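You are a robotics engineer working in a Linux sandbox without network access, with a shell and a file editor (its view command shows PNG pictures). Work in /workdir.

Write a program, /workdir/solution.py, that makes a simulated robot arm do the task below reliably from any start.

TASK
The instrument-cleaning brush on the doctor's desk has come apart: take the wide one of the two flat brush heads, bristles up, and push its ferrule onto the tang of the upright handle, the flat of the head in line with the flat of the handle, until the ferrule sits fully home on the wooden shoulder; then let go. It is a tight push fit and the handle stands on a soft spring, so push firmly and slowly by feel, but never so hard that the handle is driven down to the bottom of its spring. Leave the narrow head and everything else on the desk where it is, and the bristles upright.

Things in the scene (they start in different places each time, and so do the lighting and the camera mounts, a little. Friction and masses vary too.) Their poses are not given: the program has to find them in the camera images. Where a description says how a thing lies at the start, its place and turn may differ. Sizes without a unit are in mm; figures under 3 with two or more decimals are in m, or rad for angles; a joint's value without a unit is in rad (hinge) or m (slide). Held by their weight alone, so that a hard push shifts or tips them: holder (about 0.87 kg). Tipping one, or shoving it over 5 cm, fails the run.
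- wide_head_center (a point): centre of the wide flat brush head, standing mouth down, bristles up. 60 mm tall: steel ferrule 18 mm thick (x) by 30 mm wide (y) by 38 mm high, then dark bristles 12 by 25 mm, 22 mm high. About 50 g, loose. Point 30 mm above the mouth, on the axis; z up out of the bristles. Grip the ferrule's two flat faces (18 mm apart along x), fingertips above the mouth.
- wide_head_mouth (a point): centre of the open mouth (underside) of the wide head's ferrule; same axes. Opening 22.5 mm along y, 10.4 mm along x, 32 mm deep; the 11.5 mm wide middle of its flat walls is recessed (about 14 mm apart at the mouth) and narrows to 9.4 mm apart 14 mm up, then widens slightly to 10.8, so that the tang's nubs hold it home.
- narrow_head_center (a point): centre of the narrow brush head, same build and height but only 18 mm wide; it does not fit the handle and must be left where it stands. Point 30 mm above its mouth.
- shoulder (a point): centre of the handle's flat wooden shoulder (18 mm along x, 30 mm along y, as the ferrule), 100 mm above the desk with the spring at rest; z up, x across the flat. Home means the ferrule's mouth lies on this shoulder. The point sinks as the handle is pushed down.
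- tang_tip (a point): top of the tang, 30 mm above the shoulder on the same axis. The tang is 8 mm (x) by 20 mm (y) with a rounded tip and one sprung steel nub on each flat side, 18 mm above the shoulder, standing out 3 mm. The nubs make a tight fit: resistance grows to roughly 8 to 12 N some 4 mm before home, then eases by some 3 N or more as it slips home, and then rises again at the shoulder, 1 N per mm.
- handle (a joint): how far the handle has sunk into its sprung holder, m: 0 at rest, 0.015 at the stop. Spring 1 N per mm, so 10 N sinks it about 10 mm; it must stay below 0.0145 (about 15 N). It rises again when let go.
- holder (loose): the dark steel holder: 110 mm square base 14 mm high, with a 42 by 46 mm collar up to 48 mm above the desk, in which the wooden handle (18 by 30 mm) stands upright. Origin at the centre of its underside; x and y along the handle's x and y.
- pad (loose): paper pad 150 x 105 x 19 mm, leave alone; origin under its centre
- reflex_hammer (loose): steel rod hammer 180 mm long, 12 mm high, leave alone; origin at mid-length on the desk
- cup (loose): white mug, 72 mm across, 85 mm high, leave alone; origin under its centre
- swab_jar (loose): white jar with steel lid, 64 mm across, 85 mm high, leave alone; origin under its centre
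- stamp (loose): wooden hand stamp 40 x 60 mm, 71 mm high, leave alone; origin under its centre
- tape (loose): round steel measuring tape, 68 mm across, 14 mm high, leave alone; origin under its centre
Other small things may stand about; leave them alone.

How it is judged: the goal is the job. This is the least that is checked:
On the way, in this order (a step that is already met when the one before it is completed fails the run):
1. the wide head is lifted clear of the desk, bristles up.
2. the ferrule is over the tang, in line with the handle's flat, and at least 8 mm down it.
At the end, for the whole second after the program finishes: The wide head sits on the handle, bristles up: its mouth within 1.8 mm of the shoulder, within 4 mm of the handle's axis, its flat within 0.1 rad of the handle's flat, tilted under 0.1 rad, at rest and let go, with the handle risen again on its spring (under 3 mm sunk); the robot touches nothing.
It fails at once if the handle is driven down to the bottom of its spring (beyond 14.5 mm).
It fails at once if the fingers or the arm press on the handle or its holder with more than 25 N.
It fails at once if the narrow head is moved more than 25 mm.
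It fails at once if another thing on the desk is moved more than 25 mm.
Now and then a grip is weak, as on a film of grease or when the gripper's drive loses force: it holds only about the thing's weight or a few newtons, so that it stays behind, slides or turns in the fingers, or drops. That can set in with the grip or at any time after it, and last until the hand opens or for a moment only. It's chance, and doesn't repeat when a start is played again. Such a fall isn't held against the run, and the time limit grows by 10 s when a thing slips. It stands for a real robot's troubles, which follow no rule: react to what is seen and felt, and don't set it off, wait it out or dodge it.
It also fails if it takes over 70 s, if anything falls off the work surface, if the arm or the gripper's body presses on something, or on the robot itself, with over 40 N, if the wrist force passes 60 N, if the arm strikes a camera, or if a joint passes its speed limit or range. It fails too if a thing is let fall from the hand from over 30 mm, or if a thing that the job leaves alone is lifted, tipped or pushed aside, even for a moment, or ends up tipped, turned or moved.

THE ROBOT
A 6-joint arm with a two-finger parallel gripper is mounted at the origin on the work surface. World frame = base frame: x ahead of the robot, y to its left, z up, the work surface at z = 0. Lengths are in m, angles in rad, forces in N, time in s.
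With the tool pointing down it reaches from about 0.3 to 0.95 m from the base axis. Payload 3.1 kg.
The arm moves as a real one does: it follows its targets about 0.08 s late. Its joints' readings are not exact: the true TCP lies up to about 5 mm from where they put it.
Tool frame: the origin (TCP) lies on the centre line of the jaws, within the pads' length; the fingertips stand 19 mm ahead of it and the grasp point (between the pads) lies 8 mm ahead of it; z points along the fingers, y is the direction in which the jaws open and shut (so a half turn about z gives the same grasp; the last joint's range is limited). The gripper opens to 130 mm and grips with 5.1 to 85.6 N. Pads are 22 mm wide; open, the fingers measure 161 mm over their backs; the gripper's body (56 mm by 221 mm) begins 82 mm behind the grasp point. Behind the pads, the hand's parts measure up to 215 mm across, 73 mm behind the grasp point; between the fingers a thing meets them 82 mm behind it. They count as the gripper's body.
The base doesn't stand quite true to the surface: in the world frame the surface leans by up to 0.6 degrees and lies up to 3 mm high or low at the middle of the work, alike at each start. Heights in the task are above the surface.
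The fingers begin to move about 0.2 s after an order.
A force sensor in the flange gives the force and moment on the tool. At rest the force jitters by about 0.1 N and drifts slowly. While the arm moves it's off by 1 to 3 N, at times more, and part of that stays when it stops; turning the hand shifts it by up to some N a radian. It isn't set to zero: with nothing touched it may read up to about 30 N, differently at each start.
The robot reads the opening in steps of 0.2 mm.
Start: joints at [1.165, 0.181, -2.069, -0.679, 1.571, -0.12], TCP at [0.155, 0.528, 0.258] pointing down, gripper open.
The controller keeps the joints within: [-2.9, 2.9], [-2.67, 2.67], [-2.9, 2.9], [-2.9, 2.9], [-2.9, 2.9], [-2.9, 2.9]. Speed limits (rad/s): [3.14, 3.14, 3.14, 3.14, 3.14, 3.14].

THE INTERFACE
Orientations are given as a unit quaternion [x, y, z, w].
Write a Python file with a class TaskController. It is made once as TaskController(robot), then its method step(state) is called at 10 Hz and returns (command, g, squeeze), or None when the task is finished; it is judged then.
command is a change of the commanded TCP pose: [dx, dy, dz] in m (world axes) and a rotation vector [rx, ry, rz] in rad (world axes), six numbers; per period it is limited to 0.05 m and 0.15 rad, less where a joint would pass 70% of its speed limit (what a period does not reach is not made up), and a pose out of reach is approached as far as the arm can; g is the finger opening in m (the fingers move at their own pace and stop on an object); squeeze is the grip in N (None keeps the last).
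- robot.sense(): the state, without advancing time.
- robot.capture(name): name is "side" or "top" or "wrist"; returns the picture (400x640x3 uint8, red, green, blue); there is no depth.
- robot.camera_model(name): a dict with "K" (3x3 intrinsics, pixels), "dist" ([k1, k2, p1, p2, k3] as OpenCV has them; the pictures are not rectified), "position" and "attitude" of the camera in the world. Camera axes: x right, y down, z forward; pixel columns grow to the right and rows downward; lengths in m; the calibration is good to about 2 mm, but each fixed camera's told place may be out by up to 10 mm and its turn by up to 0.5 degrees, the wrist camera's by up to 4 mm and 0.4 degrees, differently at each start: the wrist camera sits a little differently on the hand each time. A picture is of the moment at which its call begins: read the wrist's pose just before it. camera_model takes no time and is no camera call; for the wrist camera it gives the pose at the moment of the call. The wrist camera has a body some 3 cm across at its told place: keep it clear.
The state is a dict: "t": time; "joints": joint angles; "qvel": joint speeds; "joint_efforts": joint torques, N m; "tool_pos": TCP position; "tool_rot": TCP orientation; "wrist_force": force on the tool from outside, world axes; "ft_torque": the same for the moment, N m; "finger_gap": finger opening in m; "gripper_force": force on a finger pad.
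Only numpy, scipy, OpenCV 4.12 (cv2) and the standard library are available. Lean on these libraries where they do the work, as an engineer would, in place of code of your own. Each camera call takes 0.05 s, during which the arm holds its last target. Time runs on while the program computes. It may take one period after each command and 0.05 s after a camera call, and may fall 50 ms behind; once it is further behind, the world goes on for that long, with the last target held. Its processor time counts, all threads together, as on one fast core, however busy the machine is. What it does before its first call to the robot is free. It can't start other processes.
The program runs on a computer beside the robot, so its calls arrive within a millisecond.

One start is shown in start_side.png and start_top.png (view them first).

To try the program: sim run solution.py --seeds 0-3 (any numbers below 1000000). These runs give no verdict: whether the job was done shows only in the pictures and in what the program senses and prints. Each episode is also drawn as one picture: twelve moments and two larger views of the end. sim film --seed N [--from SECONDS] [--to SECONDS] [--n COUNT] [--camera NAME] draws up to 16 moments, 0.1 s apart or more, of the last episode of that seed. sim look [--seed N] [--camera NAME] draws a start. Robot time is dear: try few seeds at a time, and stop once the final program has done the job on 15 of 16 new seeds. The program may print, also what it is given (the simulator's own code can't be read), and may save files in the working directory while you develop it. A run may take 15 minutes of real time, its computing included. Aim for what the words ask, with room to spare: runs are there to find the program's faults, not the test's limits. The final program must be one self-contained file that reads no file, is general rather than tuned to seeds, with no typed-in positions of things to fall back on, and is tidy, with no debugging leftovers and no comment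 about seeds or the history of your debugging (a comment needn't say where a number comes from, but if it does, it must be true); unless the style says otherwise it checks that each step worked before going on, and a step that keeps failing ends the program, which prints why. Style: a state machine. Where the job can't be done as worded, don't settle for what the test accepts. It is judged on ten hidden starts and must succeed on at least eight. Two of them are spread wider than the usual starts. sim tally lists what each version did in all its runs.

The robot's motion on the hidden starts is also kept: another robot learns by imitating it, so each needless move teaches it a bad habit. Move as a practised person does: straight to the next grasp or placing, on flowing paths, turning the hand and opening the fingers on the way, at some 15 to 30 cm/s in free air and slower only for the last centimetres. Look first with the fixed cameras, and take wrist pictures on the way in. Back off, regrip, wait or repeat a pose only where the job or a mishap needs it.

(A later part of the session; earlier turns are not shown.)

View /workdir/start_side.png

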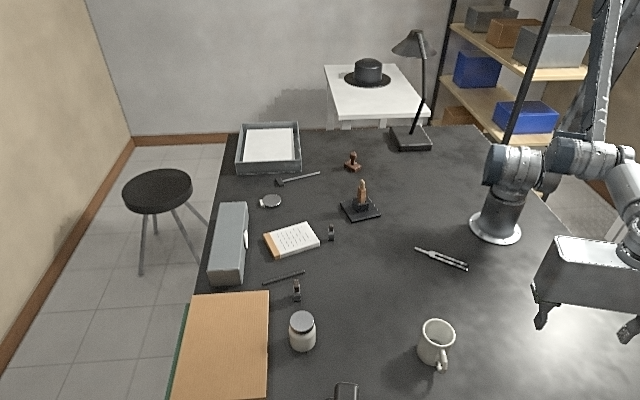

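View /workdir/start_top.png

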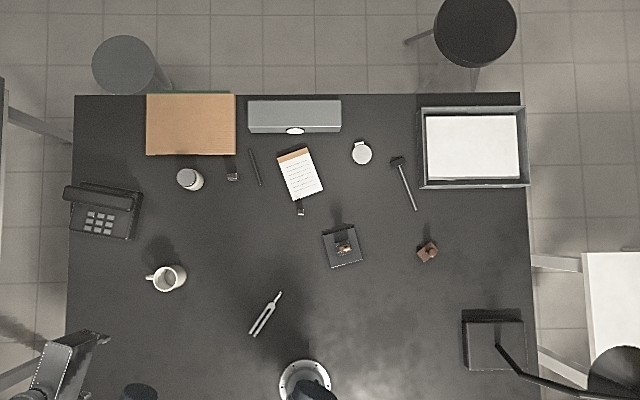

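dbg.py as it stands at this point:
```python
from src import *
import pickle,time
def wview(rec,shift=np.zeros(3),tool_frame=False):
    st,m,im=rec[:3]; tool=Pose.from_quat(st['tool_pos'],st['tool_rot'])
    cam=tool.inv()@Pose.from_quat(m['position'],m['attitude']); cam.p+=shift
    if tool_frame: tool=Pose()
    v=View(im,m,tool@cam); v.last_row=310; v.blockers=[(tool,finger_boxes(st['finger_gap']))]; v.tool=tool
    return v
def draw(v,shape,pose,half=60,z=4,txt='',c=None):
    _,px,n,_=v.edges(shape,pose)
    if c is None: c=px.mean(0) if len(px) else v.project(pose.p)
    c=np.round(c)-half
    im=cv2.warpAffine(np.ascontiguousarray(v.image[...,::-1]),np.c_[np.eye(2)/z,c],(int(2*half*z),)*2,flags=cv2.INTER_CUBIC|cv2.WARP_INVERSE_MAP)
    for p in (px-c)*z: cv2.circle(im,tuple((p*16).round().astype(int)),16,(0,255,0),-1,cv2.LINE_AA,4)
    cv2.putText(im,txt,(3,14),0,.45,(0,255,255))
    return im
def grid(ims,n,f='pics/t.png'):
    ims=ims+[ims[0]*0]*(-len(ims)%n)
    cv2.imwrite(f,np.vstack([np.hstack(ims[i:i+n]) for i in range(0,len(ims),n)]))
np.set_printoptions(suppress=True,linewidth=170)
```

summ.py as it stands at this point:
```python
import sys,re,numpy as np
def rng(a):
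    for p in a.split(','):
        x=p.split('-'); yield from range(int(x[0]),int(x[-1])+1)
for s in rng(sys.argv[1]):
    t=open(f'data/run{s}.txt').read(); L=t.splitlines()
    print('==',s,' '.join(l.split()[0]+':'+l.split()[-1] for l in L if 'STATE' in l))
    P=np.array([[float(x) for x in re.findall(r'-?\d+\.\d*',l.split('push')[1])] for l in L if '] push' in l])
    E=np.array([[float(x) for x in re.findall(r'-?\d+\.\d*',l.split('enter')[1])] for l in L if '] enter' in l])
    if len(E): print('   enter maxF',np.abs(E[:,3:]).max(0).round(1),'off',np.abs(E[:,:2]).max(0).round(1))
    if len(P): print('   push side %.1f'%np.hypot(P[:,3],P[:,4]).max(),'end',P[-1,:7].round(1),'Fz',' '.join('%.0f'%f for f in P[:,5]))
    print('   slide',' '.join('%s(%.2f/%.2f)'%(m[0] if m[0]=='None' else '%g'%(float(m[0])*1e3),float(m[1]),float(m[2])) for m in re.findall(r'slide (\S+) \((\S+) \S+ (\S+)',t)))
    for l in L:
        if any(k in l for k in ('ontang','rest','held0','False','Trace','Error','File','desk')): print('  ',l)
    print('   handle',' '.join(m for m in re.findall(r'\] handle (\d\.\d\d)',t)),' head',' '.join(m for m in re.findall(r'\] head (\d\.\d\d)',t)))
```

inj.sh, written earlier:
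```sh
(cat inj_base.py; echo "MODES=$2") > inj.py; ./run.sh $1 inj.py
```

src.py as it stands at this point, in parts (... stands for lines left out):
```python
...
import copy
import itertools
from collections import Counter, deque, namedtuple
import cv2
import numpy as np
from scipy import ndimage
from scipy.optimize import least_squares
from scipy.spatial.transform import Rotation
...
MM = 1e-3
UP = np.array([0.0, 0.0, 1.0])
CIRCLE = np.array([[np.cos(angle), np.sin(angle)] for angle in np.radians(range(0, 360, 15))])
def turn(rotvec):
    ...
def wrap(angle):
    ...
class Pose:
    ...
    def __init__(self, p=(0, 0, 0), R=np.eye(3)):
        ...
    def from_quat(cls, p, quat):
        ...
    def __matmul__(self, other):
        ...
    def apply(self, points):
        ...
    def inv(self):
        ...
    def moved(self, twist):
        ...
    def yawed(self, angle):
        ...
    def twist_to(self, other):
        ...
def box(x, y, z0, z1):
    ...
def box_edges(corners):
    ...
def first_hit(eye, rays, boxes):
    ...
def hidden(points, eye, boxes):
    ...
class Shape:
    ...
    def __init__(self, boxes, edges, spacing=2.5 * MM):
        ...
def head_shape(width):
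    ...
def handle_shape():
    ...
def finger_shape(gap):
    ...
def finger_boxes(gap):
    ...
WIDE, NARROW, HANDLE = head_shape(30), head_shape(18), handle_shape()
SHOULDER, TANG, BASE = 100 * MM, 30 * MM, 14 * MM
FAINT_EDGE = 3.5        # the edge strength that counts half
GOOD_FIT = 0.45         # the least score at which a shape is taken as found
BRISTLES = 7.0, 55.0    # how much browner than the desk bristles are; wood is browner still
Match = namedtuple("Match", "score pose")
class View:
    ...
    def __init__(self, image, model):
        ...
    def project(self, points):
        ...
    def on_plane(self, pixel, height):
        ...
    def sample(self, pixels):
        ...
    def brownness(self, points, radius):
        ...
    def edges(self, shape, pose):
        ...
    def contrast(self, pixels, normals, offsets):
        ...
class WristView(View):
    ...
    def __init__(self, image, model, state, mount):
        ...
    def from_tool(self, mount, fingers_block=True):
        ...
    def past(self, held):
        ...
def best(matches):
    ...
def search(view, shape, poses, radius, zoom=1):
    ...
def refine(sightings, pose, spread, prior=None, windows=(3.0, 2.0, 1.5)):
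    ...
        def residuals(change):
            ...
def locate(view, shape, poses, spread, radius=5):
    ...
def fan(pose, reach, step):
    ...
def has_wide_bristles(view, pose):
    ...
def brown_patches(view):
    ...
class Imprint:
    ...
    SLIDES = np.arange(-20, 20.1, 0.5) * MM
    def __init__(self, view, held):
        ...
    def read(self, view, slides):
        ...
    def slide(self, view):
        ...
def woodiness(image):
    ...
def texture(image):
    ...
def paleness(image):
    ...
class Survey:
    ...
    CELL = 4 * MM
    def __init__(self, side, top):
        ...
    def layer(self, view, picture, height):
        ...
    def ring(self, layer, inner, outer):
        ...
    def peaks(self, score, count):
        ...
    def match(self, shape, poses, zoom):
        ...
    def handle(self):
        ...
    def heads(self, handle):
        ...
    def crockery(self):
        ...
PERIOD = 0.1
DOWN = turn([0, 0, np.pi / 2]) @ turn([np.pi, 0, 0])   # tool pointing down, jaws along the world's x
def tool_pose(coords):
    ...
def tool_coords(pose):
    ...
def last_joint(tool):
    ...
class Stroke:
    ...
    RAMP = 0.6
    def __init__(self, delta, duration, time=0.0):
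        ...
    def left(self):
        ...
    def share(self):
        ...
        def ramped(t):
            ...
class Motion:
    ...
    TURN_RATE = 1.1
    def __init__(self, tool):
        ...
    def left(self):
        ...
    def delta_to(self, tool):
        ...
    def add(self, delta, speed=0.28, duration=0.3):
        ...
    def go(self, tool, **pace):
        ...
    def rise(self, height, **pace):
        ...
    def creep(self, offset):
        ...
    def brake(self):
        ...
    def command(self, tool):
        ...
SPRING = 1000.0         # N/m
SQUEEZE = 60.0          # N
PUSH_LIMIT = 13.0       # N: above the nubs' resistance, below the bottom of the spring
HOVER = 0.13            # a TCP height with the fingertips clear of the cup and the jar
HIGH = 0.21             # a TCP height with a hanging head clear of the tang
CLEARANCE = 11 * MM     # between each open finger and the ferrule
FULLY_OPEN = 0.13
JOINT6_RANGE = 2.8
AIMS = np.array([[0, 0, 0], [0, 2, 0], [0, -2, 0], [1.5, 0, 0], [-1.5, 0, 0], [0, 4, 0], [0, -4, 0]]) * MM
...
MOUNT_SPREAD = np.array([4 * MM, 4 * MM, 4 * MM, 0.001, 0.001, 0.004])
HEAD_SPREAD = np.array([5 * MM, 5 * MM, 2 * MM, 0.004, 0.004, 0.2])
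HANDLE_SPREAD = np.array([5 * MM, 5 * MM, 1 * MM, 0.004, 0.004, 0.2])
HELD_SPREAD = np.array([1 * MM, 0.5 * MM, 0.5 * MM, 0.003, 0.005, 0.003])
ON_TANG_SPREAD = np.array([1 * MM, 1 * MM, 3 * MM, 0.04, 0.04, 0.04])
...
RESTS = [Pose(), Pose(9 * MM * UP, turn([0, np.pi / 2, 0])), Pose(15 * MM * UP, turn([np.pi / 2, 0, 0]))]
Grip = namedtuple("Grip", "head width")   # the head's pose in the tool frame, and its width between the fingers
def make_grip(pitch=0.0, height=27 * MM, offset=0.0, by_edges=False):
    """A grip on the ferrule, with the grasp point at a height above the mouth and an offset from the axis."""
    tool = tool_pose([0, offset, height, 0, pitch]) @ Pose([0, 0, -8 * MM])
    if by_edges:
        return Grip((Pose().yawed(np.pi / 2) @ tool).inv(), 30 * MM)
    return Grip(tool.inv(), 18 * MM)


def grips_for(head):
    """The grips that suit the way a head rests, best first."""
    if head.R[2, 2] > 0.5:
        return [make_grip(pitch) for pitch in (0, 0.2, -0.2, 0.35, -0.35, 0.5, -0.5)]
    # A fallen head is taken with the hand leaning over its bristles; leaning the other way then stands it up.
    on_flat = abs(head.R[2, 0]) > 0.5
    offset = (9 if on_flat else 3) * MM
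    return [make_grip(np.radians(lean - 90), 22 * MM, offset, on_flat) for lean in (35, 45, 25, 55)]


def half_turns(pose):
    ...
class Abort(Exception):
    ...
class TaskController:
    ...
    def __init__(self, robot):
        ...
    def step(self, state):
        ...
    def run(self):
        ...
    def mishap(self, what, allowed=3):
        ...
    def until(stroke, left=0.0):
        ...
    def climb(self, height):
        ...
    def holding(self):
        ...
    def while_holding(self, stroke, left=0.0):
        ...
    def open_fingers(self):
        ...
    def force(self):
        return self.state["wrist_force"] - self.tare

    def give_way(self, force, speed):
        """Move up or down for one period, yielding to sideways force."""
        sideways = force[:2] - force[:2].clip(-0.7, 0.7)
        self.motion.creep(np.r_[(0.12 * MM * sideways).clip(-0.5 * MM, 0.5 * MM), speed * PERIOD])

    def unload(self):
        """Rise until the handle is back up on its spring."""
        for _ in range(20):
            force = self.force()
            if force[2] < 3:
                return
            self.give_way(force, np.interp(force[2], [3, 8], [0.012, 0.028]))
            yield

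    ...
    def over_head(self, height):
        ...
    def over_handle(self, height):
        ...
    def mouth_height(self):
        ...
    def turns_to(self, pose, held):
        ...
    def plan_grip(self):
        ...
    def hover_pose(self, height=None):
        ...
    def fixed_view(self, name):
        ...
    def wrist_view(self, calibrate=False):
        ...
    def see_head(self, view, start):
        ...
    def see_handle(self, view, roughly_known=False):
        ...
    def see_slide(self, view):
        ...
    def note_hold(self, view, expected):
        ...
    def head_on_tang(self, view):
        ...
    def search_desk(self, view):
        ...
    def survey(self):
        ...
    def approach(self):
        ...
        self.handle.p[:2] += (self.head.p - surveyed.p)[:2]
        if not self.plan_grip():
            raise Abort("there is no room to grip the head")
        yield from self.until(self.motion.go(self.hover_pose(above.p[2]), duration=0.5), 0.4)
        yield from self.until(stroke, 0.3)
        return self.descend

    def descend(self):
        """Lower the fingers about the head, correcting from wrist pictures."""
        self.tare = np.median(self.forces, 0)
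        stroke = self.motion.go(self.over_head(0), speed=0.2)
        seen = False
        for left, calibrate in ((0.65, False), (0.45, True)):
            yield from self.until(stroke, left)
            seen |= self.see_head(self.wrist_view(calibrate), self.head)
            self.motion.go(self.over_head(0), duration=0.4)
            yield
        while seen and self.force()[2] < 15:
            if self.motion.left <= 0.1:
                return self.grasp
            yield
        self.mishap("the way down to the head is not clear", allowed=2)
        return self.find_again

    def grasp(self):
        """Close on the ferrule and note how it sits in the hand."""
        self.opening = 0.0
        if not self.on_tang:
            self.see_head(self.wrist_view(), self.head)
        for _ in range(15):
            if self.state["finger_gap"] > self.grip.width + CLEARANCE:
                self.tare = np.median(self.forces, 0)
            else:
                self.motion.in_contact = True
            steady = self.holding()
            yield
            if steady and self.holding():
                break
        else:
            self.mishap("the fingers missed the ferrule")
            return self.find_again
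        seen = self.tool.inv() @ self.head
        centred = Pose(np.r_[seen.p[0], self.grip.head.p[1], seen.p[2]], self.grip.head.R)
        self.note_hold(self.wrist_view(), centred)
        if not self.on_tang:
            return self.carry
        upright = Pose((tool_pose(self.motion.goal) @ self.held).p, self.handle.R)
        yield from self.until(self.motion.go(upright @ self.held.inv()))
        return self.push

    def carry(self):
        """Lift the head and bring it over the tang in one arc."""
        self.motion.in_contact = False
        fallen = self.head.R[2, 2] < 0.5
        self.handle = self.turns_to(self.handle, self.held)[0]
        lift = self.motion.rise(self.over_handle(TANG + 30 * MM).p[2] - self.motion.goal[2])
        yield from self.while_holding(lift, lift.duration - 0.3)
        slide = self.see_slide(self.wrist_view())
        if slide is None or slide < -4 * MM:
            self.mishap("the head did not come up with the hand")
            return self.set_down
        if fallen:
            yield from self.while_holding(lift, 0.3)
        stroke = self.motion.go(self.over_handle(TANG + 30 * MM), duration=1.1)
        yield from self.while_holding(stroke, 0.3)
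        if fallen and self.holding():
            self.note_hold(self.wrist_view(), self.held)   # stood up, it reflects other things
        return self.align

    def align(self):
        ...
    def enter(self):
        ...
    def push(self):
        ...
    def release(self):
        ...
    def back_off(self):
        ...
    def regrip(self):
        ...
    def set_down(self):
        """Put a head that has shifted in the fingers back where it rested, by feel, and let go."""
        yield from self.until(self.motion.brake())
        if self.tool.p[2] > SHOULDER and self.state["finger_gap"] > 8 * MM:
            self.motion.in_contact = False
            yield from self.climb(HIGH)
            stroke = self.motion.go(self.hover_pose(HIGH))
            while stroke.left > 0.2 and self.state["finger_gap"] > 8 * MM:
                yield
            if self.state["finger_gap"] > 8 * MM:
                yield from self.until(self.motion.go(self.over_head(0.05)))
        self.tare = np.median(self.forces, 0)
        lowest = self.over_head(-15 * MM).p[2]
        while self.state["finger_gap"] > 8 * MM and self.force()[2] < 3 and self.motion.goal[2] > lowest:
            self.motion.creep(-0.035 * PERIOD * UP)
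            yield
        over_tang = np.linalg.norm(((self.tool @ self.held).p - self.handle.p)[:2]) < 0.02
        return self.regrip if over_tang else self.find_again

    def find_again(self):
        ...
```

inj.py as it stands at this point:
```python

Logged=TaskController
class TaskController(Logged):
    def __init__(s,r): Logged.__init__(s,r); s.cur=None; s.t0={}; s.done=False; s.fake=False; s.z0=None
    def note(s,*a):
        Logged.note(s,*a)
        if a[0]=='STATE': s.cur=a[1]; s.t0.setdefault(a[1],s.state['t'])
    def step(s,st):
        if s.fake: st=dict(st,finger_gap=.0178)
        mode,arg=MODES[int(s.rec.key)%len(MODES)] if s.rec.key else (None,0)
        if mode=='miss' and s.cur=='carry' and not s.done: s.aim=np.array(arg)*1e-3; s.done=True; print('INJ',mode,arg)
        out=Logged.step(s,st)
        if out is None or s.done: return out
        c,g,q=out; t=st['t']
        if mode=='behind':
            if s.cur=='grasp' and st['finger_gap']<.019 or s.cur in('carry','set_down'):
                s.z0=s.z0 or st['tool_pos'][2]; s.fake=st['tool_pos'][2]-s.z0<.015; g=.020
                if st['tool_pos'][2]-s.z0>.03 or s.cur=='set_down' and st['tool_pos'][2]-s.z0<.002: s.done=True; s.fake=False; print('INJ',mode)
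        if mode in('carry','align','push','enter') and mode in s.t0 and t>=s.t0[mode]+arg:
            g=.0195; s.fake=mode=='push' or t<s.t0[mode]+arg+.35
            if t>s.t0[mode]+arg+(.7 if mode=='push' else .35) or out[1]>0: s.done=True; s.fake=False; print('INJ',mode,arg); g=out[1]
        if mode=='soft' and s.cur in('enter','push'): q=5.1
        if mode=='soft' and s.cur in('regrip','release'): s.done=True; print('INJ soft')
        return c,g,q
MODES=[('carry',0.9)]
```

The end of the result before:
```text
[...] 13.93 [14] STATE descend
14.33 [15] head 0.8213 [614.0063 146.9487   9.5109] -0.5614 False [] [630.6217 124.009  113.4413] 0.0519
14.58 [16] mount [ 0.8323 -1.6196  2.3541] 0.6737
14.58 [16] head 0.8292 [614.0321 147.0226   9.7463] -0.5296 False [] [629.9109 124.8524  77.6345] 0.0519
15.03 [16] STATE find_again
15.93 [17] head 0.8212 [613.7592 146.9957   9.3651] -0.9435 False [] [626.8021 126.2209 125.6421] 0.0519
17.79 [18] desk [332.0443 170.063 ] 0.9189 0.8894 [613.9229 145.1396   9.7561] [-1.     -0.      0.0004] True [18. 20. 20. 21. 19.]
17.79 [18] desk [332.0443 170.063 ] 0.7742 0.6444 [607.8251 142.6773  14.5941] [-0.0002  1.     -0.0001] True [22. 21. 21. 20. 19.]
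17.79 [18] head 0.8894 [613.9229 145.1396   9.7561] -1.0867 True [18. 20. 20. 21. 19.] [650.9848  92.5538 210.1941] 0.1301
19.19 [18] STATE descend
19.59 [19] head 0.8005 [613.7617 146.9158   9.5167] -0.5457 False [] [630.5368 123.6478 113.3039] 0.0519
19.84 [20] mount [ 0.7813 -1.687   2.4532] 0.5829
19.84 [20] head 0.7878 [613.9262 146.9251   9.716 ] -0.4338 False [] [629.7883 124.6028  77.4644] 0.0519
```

```bash
cd /workdir; python3 - <<'E'
from dbg import *
d=pickle.load(open('data/run0.pkl','rb')); f0=d['trace'][0][0]['wrist_force']
for st,o,c in d['trace']:
    if 8<st['t']<10.2: print('%.2f'%st['t'],(st['tool_pos']*1e3).round(1),(st['wrist_force']-f0).round(1),tool_coords(Pose.from_quat(st['tool_pos'],st['tool_rot']))[3:].round(2),st['joints'].round(2))
grid([d['pics'][i][2][...,::-1] for i in (10,11,12,13)],2)
E
sim film --seed 0 --from 9.2 --to 9.7 --n 4 --camera wrist
```

View /workdir/pics/t.png

```text
8.01 [610.1  93.5 146.8] [-3.2 -1.7  2.2] [0.24 0.45] [-0.11  0.5  -1.97 -0.73  1.99 -1.95]
8.11 [615.6 102.6 141.7] [-3.2 -1.2  2.9] [0.34 0.5 ] [-0.1   0.52 -1.91 -0.63  2.02 -2.06]
8.21 [620.5 110.7 137.1] [-4.5 -0.7  3.5] [0.42 0.54] [-0.09  0.55 -1.84 -0.54  2.04 -2.15]
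8.31 [624.3 117.3 133.5] [-4.  -1.5  3. ] [0.49 0.57] [-0.08  0.57 -1.79 -0.46  2.05 -2.23]
8.41 [626.6 122.2 131.2] [-3.9 -1.6  3. ] [0.53 0.6 ] [-0.08  0.59 -1.76 -0.41  2.05 -2.27]
8.51 [627.6 125.7 130. ] [-3.8  0.5  2.8] [0.55 0.61] [-0.07  0.6  -1.74 -0.38  2.05 -2.29]
8.61 [628.5 126.  128.4] [-3.7 -1.9  3.6] [0.56 0.61] [-0.07  0.6  -1.73 -0.37  2.05 -2.3 ]
8.71 [629.4 125.9 123.4] [-3.5 -1.8  4.3] [0.56 0.61] [-0.07  0.61 -1.73 -0.38  2.05 -2.3 ]
8.81 [630.7 125.8 113.1] [-3.4 -1.4  4. ] [0.56 0.61] [-0.07  0.63 -1.74 -0.41  2.05 -2.3 ]
8.96 [630.6 125.8  96. ] [-2.9 -2.3  6.1] [0.56 0.61] [-0.07  0.66 -1.75 -0.45  2.05 -2.3 ]
9.06 [630.1 125.5  77.3] [-5.2 -1.8  3.5] [0.57 0.61] [-0.07  0.69 -1.76 -0.48  2.05 -2.31]
9.21 [630.1 124.1  57.4] [-3.9 -2.3  5.6] [0.58 0.61] [-0.07  0.72 -1.76 -0.51  2.04 -2.33]
9.31 [629.6 123.6  42.1] [-4.4 -2.3  2.2] [0.59 0.61] [-0.07  0.75 -1.76 -0.53  2.04 -2.33]
9.41 [629.9 123.9  31.9] [-5.9 -2.5  8.2] [0.6  0.61] [-0.07  0.77 -1.76 -0.55  2.04 -2.34]
9.51 [631.5 124.4  29.9] [-16.1  -8.8  29.1] [0.59 0.61] [-0.07  0.77 -1.77 -0.56  2.04 -2.34]
9.61 [632.1 124.6  29.4] [-19.8 -12.1  37. ] [0.59 0.61] [-0.07  0.77 -1.77 -0.57  2.04 -2.34]
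9.71 [632.2 124.7  29.2] [-21.4 -12.1  40.8] [0.59 0.61] [-0.07  0.77 -1.77 -0.57  2.04 -2.34]
9.81 [631.7 124.3  30.1] [-8.9 -7.2 21.1] [0.59 0.61] [-0.07  0.77 -1.77 -0.57  2.04 -2.33]
9.91 [626.7 124.2  35.8] [-5.2 -1.2  0.1] [0.6  0.61] [-0.07  0.76 -1.77 -0.54  2.04 -2.33]
10.01 [625.1 125.2  55.4] [-5.  -0.7  0.6] [0.6  0.62] [-0.07  0.72 -1.76 -0.49  2.04 -2.33]
10.11 [626.2 125.8  82.1] [-3.9 -1.8  3. ] [0.6  0.61] [-0.07  0.68 -1.75 -0.44  2.04 -2.33]
picture: /workdir/pics/part_1_0.png
```

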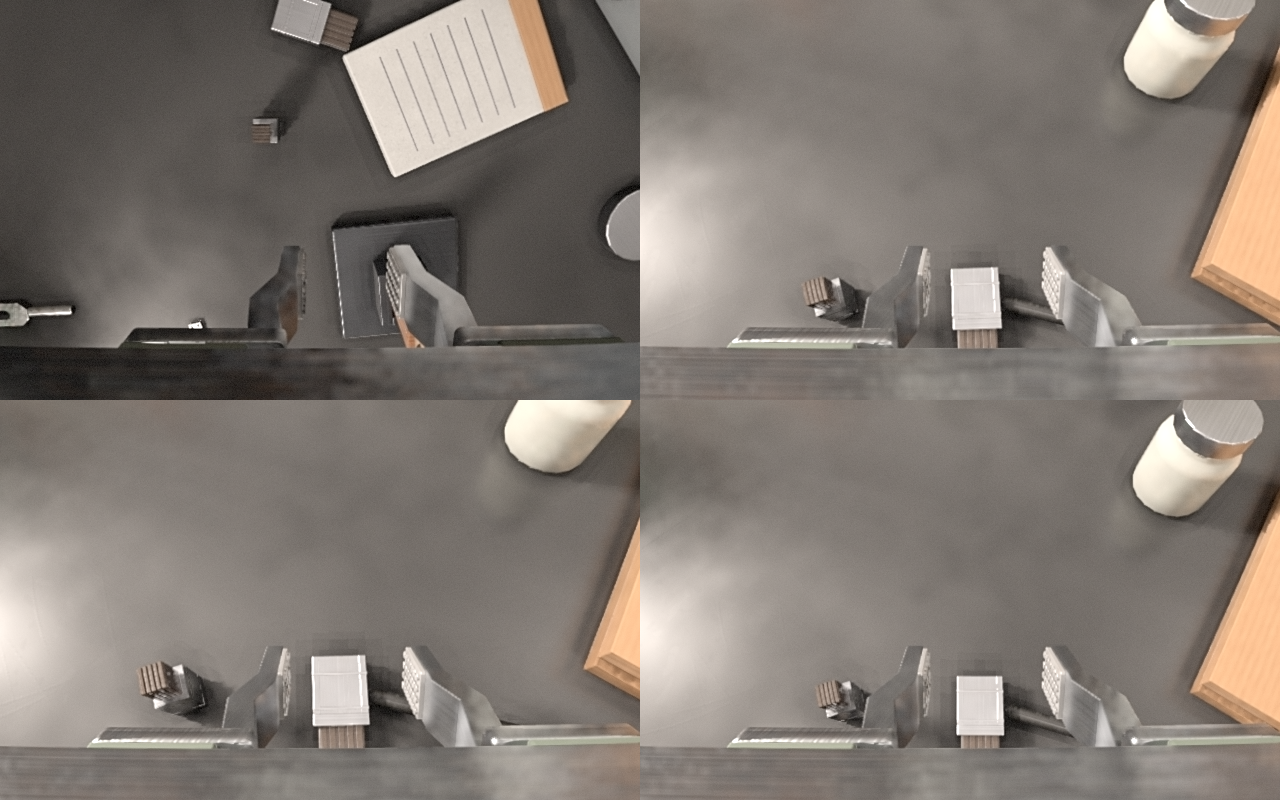

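```bash
cd /workdir; python3 - <<'E'
s=open('src.py').read()
def rep(a,b):
    global s
    assert a in s,a
    s=s.replace(a,b)
a=s.index("    def descend(self)"); b=s.index("    def grasp(self)")
s=s[:a]+'''    def descend(self):
        """Lower the fingers about the head, correcting from wrist pictures; at a fallen one, end by feel."""
        self.tare = np.median(self.forces, 0)
        short = 0.0 if stands(self.head) else 15 * MM
        stroke = self.motion.go(self.over_head(short), speed=0.2, duration=0.9)
        seen = False
        for left, calibrate in ((0.65, False), (0.45, not self.mishaps)):
            yield from self.until(stroke, left)
            seen |= self.see_head(self.wrist_view(calibrate), self.head)
            self.motion.go(self.over_head(short), duration=0.4)
            yield
        while self.motion.left > 0.1:
            if not seen or self.force()[2] > 15:
                self.mishap("the way down to the head is not clear", allowed=2)
                return self.find_again
            yield
        if short:
            yield from self.until(self.motion)
            yield from self.feel_down(self.over_head(0).p[2], 0.012)
        return self.grasp

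'''+s[b:]
rep('''    def unload(self):''','''    def feel_down(self, lowest, speed):
        """Creep down to a height, or until something is felt; then come just clear of it."""
        self.tare = np.median(self.forces, 0)
        while self.motion.goal[2] > lowest:
            self.motion.creep(-speed * PERIOD * UP)
            yield
            if self.force()[2] > 3:
                yield from self.until(self.motion.rise(self.tool.p[2] + 1.5 * MM - self.motion.goal[2]))
                return

    def unload(self):''')
rep('''        self.tare = np.median(self.forces, 0)
        lowest = self.over_head(-15 * MM).p[2]
        while self.state["finger_gap"] > 8 * MM and self.force()[2] < 3 and self.motion.goal[2] > lowest:
            self.motion.creep(-0.035 * PERIOD * UP)
            yield
''','''        if self.state["finger_gap"] > 8 * MM:
            yield from self.feel_down(self.over_head(-3 * MM).p[2], 0.022)
''')
rep('''def grips_for(head):''','''def stands(head):
    return head.R[2, 2] > 0.5


def grips_for(head):''')
rep("    if head.R[2, 2] > 0.5:\n","    if stands(head):\n")
rep("fallen = self.head.R[2, 2] < 0.5","fallen = not stands(self.head)")
open('src.py','w').write(s)
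E
./inj.sh 0,2,4,10 "[('carry',0.9)]"; python3 summ.py 0,2,4,10 | grep -v False
```

```text
seed 0: ran (20.58 s, 1.38 s of it while the program computed)
  peaks : {'wrist_N': 8.63, 'joint_speed': 0.41}
    INJ carry 0.9
    5.8 s: the head slipped on the way
    12.9 s: the fingers missed the ferrule
    Giving up in state 'find_again': the head is lost.
seed 2: ran (24.1 s, 1.05 s of it while the program computed)
  peaks : {'wrist_N': 10.51, 'joint_speed': 0.37}
    INJ carry 0.9
    5.7 s: the head slipped on the way
    Home: peak 10.5 N, eased to 7.9 N, last 10.4 N, gap 0.9 mm.
    The head sits on the handle.
seed 4: stopped at 32.99 s: the arm or the gripper's body pressed on something with over 40 N (arm forearm on telephone_c1) (32.99 s, 1.1 s of it while the program computed)
  peaks : {'wrist_N': 11.41, 'joint_speed': 0.69}
    INJ carry 0.9
    6.0 s: the head slipped on the way
    Home: peak 10.5 N, eased to 8.2 N, last 11.4 N, gap 0.6 mm.
    25.5 s: the head is not seen seated
seed 10: ran (29.77 s, 0.88 s of it while the program computed)
  peaks : {'wrist_N': 7.14, 'joint_speed': 0.47}
    INJ carry 0.9
    6.0 s: the head slipped on the way
    15.9 s: the mouth missed the tang
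    17.6 s: the mouth missed the tang
    19.4 s: the mouth missed the tang
    21.2 s: the mouth missed the tang
    23.0 s: the mouth missed the tang
    24.7 s: the mouth missed the tang
    26.5 s: the mouth missed the tang
    28.3 s: the mouth missed the tang
    Giving up in state 'back_off': the mouth missed the tang, 8 times.
4 run
== 0 0.00:survey 0.00:approach 2.67:descend 3.67:grasp 4.22:carry 5.83:align 5.83:set_down 6.08:find_again 8.68:descend 11.38:grasp 12.93:find_again
   slide 0(0.99/0.49) None(0.99/0.49)
   4.22 [7] held0 [ 0.3164 -0.0509 36.2267] [ 0.1996 -0.     36.2208]
   6.47 [10] desk [330.1917  26.4243] 0.6493 0.4973 [629.2312  84.0995   0.2295] [-0.0005 -0.0001  1.    ] True [ 9. 22. 23. 23. 19.]
   6.47 [10] desk [330.1917  26.4243] 0.7491 0.5624 [593.3713 121.4268   8.8778] [-1.      0.0002 -0.0001] True [ 9. 25. 24. 24. 25.]
   6.47 [10] desk [330.1917  26.4243] 0.6259 0.6247 [588.9336 116.1708  15.1539] [0.0002 1.     0.    ] True [25. 24. 22. 19. 20.]
   6.47 [10] desk [381.5842 281.461 ] 0.6067 0.5467 [549.3734 -96.9421  14.094 ] [0.0002 0.0003 1.    ] True [35. 22. 13.  7. 10.]
   15.64 [15] desk [387.3844 296.8992] 0.4220 0.4102 [813.7743  28.8539   9.1646] [-1.      0.0001  0.    ] True [16. 20. 20. 20. 19.]
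   17.08 [16] desk [442.0893 230.1549] 0.3502 0.3218 [826.1789  90.5328   9.227 ] [-1.      0.0001 -0.    ] True [12. 13. 14. 15. 13.]
   handle   head 0.69 0.68 0.67 0.71 0.00 0.64 0.62 0.76 0.54 0.59
== 2 0.00:survey 0.00:approach 2.51:descend 3.51:grasp 4.06:carry 5.66:align 5.66:set_down 5.91:find_again 9.10:descend 11.40:grasp 11.95:carry 16.55:align 17.40:enter 18.45:push 21.75:release
   enter maxF [1.5 0.5 1.3] off [0.7 1. ]
   push side 3.6 end [-1.7  0.4 -9.5 -0.5  0.2 10.4  0.9] Fz 2 1 2 2 3 3 5 5 6 6 7 8 9 8 9 9 10 11 11 9 8 8 9 10 10
   slide 0(0.93/0.46) None(0.93/0.46) 0(0.91/0.38) 0(0.82/0.39) 0(0.93/0.64) 0(0.93/0.38) 0(0.76/0.57) 0(0.93/0.58) 0(0.97/0.57) 0(0.97/0.46) 0(0.97/0.51) 0(0.98/0.47)
   4.06 [7] held0 [-0.4586 -0.0909 36.5085] [-0.4385 -0.     36.514 ]
   6.31 [10] desk [304.2553  68.659 ] 0.4839 0.4900 [604.7294 117.4595   0.242 ] [-0.     -0.0003  1.    ] True [12. 24. 24. 25. 23.]
   6.31 [10] desk [304.2553  68.659 ] 0.8451 0.8410 [557.785  138.2245  10.6858] [-1.     -0.      0.0003] True [21. 24. 23. 24. 24.]
   6.31 [10] desk [304.2553  68.659 ] 0.6672 0.7091 [556.0728 132.3435  14.6544] [ 0.0004  1.     -0.    ] True [23. 23. 23. 23. 23.]
   11.95 [14] held0 [16.3655  0.0424 25.496 ] [16.3279 -0.     25.4808]
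   16.55 [16] held0 [16.4197  0.0667 25.5098] [16.3655  0.0424 25.496 ]
   22.75 [26] ontang 0.7403 [ -1.974    0.1972 100.3804] [-0.0054 -0.0015  0.0003] True [10.4059 12.0589 10.6365  7.3611  7.3727]
   handle 0.74 0.68 0.72  head 0.63 0.73 0.73 0.71 0.00 0.84 0.88 0.88 0.91
== 4 0.00:survey 0.00:approach 2.88:descend 3.88:grasp 4.42:carry 6.03:align 6.03:set_down 6.28:find_again 14.21:descend 15.71:grasp 16.26:carry 19.06:align 19.91:enter 20.96:push 24.46:release 25.46:regrip 25.61:find_again 32.10:descend
   enter maxF [0.8 0.5 0.8] off [1.  0.4]
   push side 3.1 end [  0.3  -0.1 -10.8   1.7  -1.3  11.4   0.6] Fz 1 1 1 2 3 4 5 5 6 7 7 8 8 9 9 9 10 10 10 10 11 9 8 9 9 10 11 11
   slide 0(0.91/0.56) None(0.91/0.56) 0(0.99/0.47) 0(0.95/0.34) 0(0.95/0.34) 0(0.93/0.32) 0(0.92/0.33) 0(0.95/0.39) 0(0.97/0.48) 0(0.94/0.52) 0(0.95/0.36) 0(0.96/0.34)
   4.42 [7] held0 [ 0.6296  0.0268 35.3593] [ 0.5645 -0.     35.3652]
   6.67 [10] desk [367.3091 245.0593] 0.6454 0.4813 [ 582.0169 -132.5406   14.0403] [-0.      0.0001  1.    ] True [34. 34. 55. 92. 92.]
   7.51 [11] desk [363.3739 179.3521] 0.6817 0.4768 [ 581.3068 -119.6877   14.1373] [0.0002 0.     1.    ] True [38. 19. 33. 48. 94.]
   7.51 [11] desk [363.3739 179.3521] 0.4971 0.4394 [606.235  -85.9968  23.2827] [-1.     -0.      0.0002] True [31. 83. 33. 23. 58.]
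   7.51 [11] desk [363.3739 179.3521] 0.5006 0.4268 [592.8018 -86.7813  28.8604] [0.     1.     0.0001] True [18. 22. 21. 18. 18.]
   10.22 [13] desk [284.6643  38.7653] 0.8090 0.7111 [608.2608  99.5869  15.7508] [-0.      1.      0.0001] True [14. 14. 14. 13. 13.]
   16.26 [17] held0 [10.4402 -0.1069 32.9308] [10.5269 -0.     32.8982]
   19.06 [19] held0 [10.7742 -0.2409 32.9966] [10.4402 -0.1069 32.9308]
   25.86 [31] desk [439.0742 194.4426] 0.5104 0.3726 [639.7156 372.3587  -0.4039] [ 0. -0.  1.] True [10. 11. 11. 11. 11.]
   25.86 [31] desk [439.0742 194.4426] 0.5325 0.4020 [675.0596 627.2088   8.1007] [-1.     -0.0001 -0.0002] True [8. 9. 8. 8. 7.]
   25.86 [31] desk [337.8809 228.8592] 0.7320 0.6646 [1222.3402 1192.3208    7.7052] [-1. -0. -0.] True [10. 11. 11. 10. 10.]
   25.86 [31] desk [582.9098 271.5361] 0.3582 0.3455 [  3071.4402 -25207.6224      0.0008] [-0. -0.  1.] True [11. 11. 11. 11. 11.]
   25.86 [31] desk [582.9098 271.5361] 0.3510 0.3407 [  3714.091 -31372.275     15.   ] [0. 1. 0.] True [10. 10. 10. 10. 10.]
   handle 0.71 0.69 0.72  head 0.61 0.69 0.65 0.68 0.00 0.71 0.87 0.87 0.93 0.40 0.67 0.00
== 10 0.00:survey 0.00:approach 2.83:descend 3.83:grasp 4.38:carry 5.97:align 5.97:set_down 6.22:find_again 8.32:descend 10.72:grasp 11.28:carry 14.47:align 15.32:enter 15.88:back_off 16.27:align 17.07:enter 17.62:back_off 18.02:align 18.88:enter 19.43:back_off 19.82:align 20.68:enter 21.23:back_off 21.62:align 22.48:enter 23.02:back_off 23.43:align 24.23:enter 24.68:back_off 25.07:align 25.93:enter 26.48:back_off 26.88:align 27.73:enter 28.27:back_off
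   enter maxF [2.  1.6 4.9] off [1.9 4.3]
   slide 0(0.98/0.47) None(0.98/0.47) 0(0.99/0.27) 0(0.93/0.28) 0(0.96/0.27) 0(0.92/0.27) 0(0.93/0.24) 0(0.96/0.39) 0(0.92/0.31) 0(0.97/0.18) 0(0.97/0.32) 0(0.94/0.32) 0(0.98/0.21) 0(0.97/0.28) 0(0.93/0.33) 0(0.95/0.27) 0(0.98/0.32) 0(0.94/0.32) 0(0.98/0.25) 0(0.98/0.40) 0(0.91/0.35) 0(0.95/0.29) 0(0.97/0.38) 0(0.96/0.26) 0(0.98/0.21) 0(0.98/0.43) 0(0.90/0.31)
   4.38 [8] held0 [-0.6881  0.0745 34.9466] [-0.7072 -0.     34.9446]
   6.62 [11] desk [237.3537 137.6526] 0.8243 0.7559 [389.5586 -20.2289   9.884 ] [-1.     -0.0001  0.0001] True [23. 24. 24. 25. 15.]
   6.62 [11] desk [237.3537 137.6526] 0.6577 0.6610 [394.5961 -16.6065  14.7636] [ 0.0002  1.     -0.0001] True [22. 21. 22. 23. 24.]
   6.62 [11] desk [355.6811 151.6963] 0.8771 0.8741 [489.2464 -22.7394  14.4865] [0.0001 1.     0.0002] True [17. 16. 16. 16. 16.]
   11.28 [15] held0 [15.0717  0.2226 22.6175] [15.1699 -0.     22.612 ]
   14.47 [17] held0 [15.0904  0.3486 22.6184] [15.0717  0.2226 22.6175]
   handle 0.77 0.77 0.75 0.79 0.75 0.77 0.78 0.75 0.75 0.79 0.76 0.72 0.77 0.76 0.77 0.78 0.75 0.71 0.73 0.74 0.77 0.78 0.78 0.75  head 0.72 0.80 0.77 0.74 0.00 0.87 0.98 0.97 0.86
```

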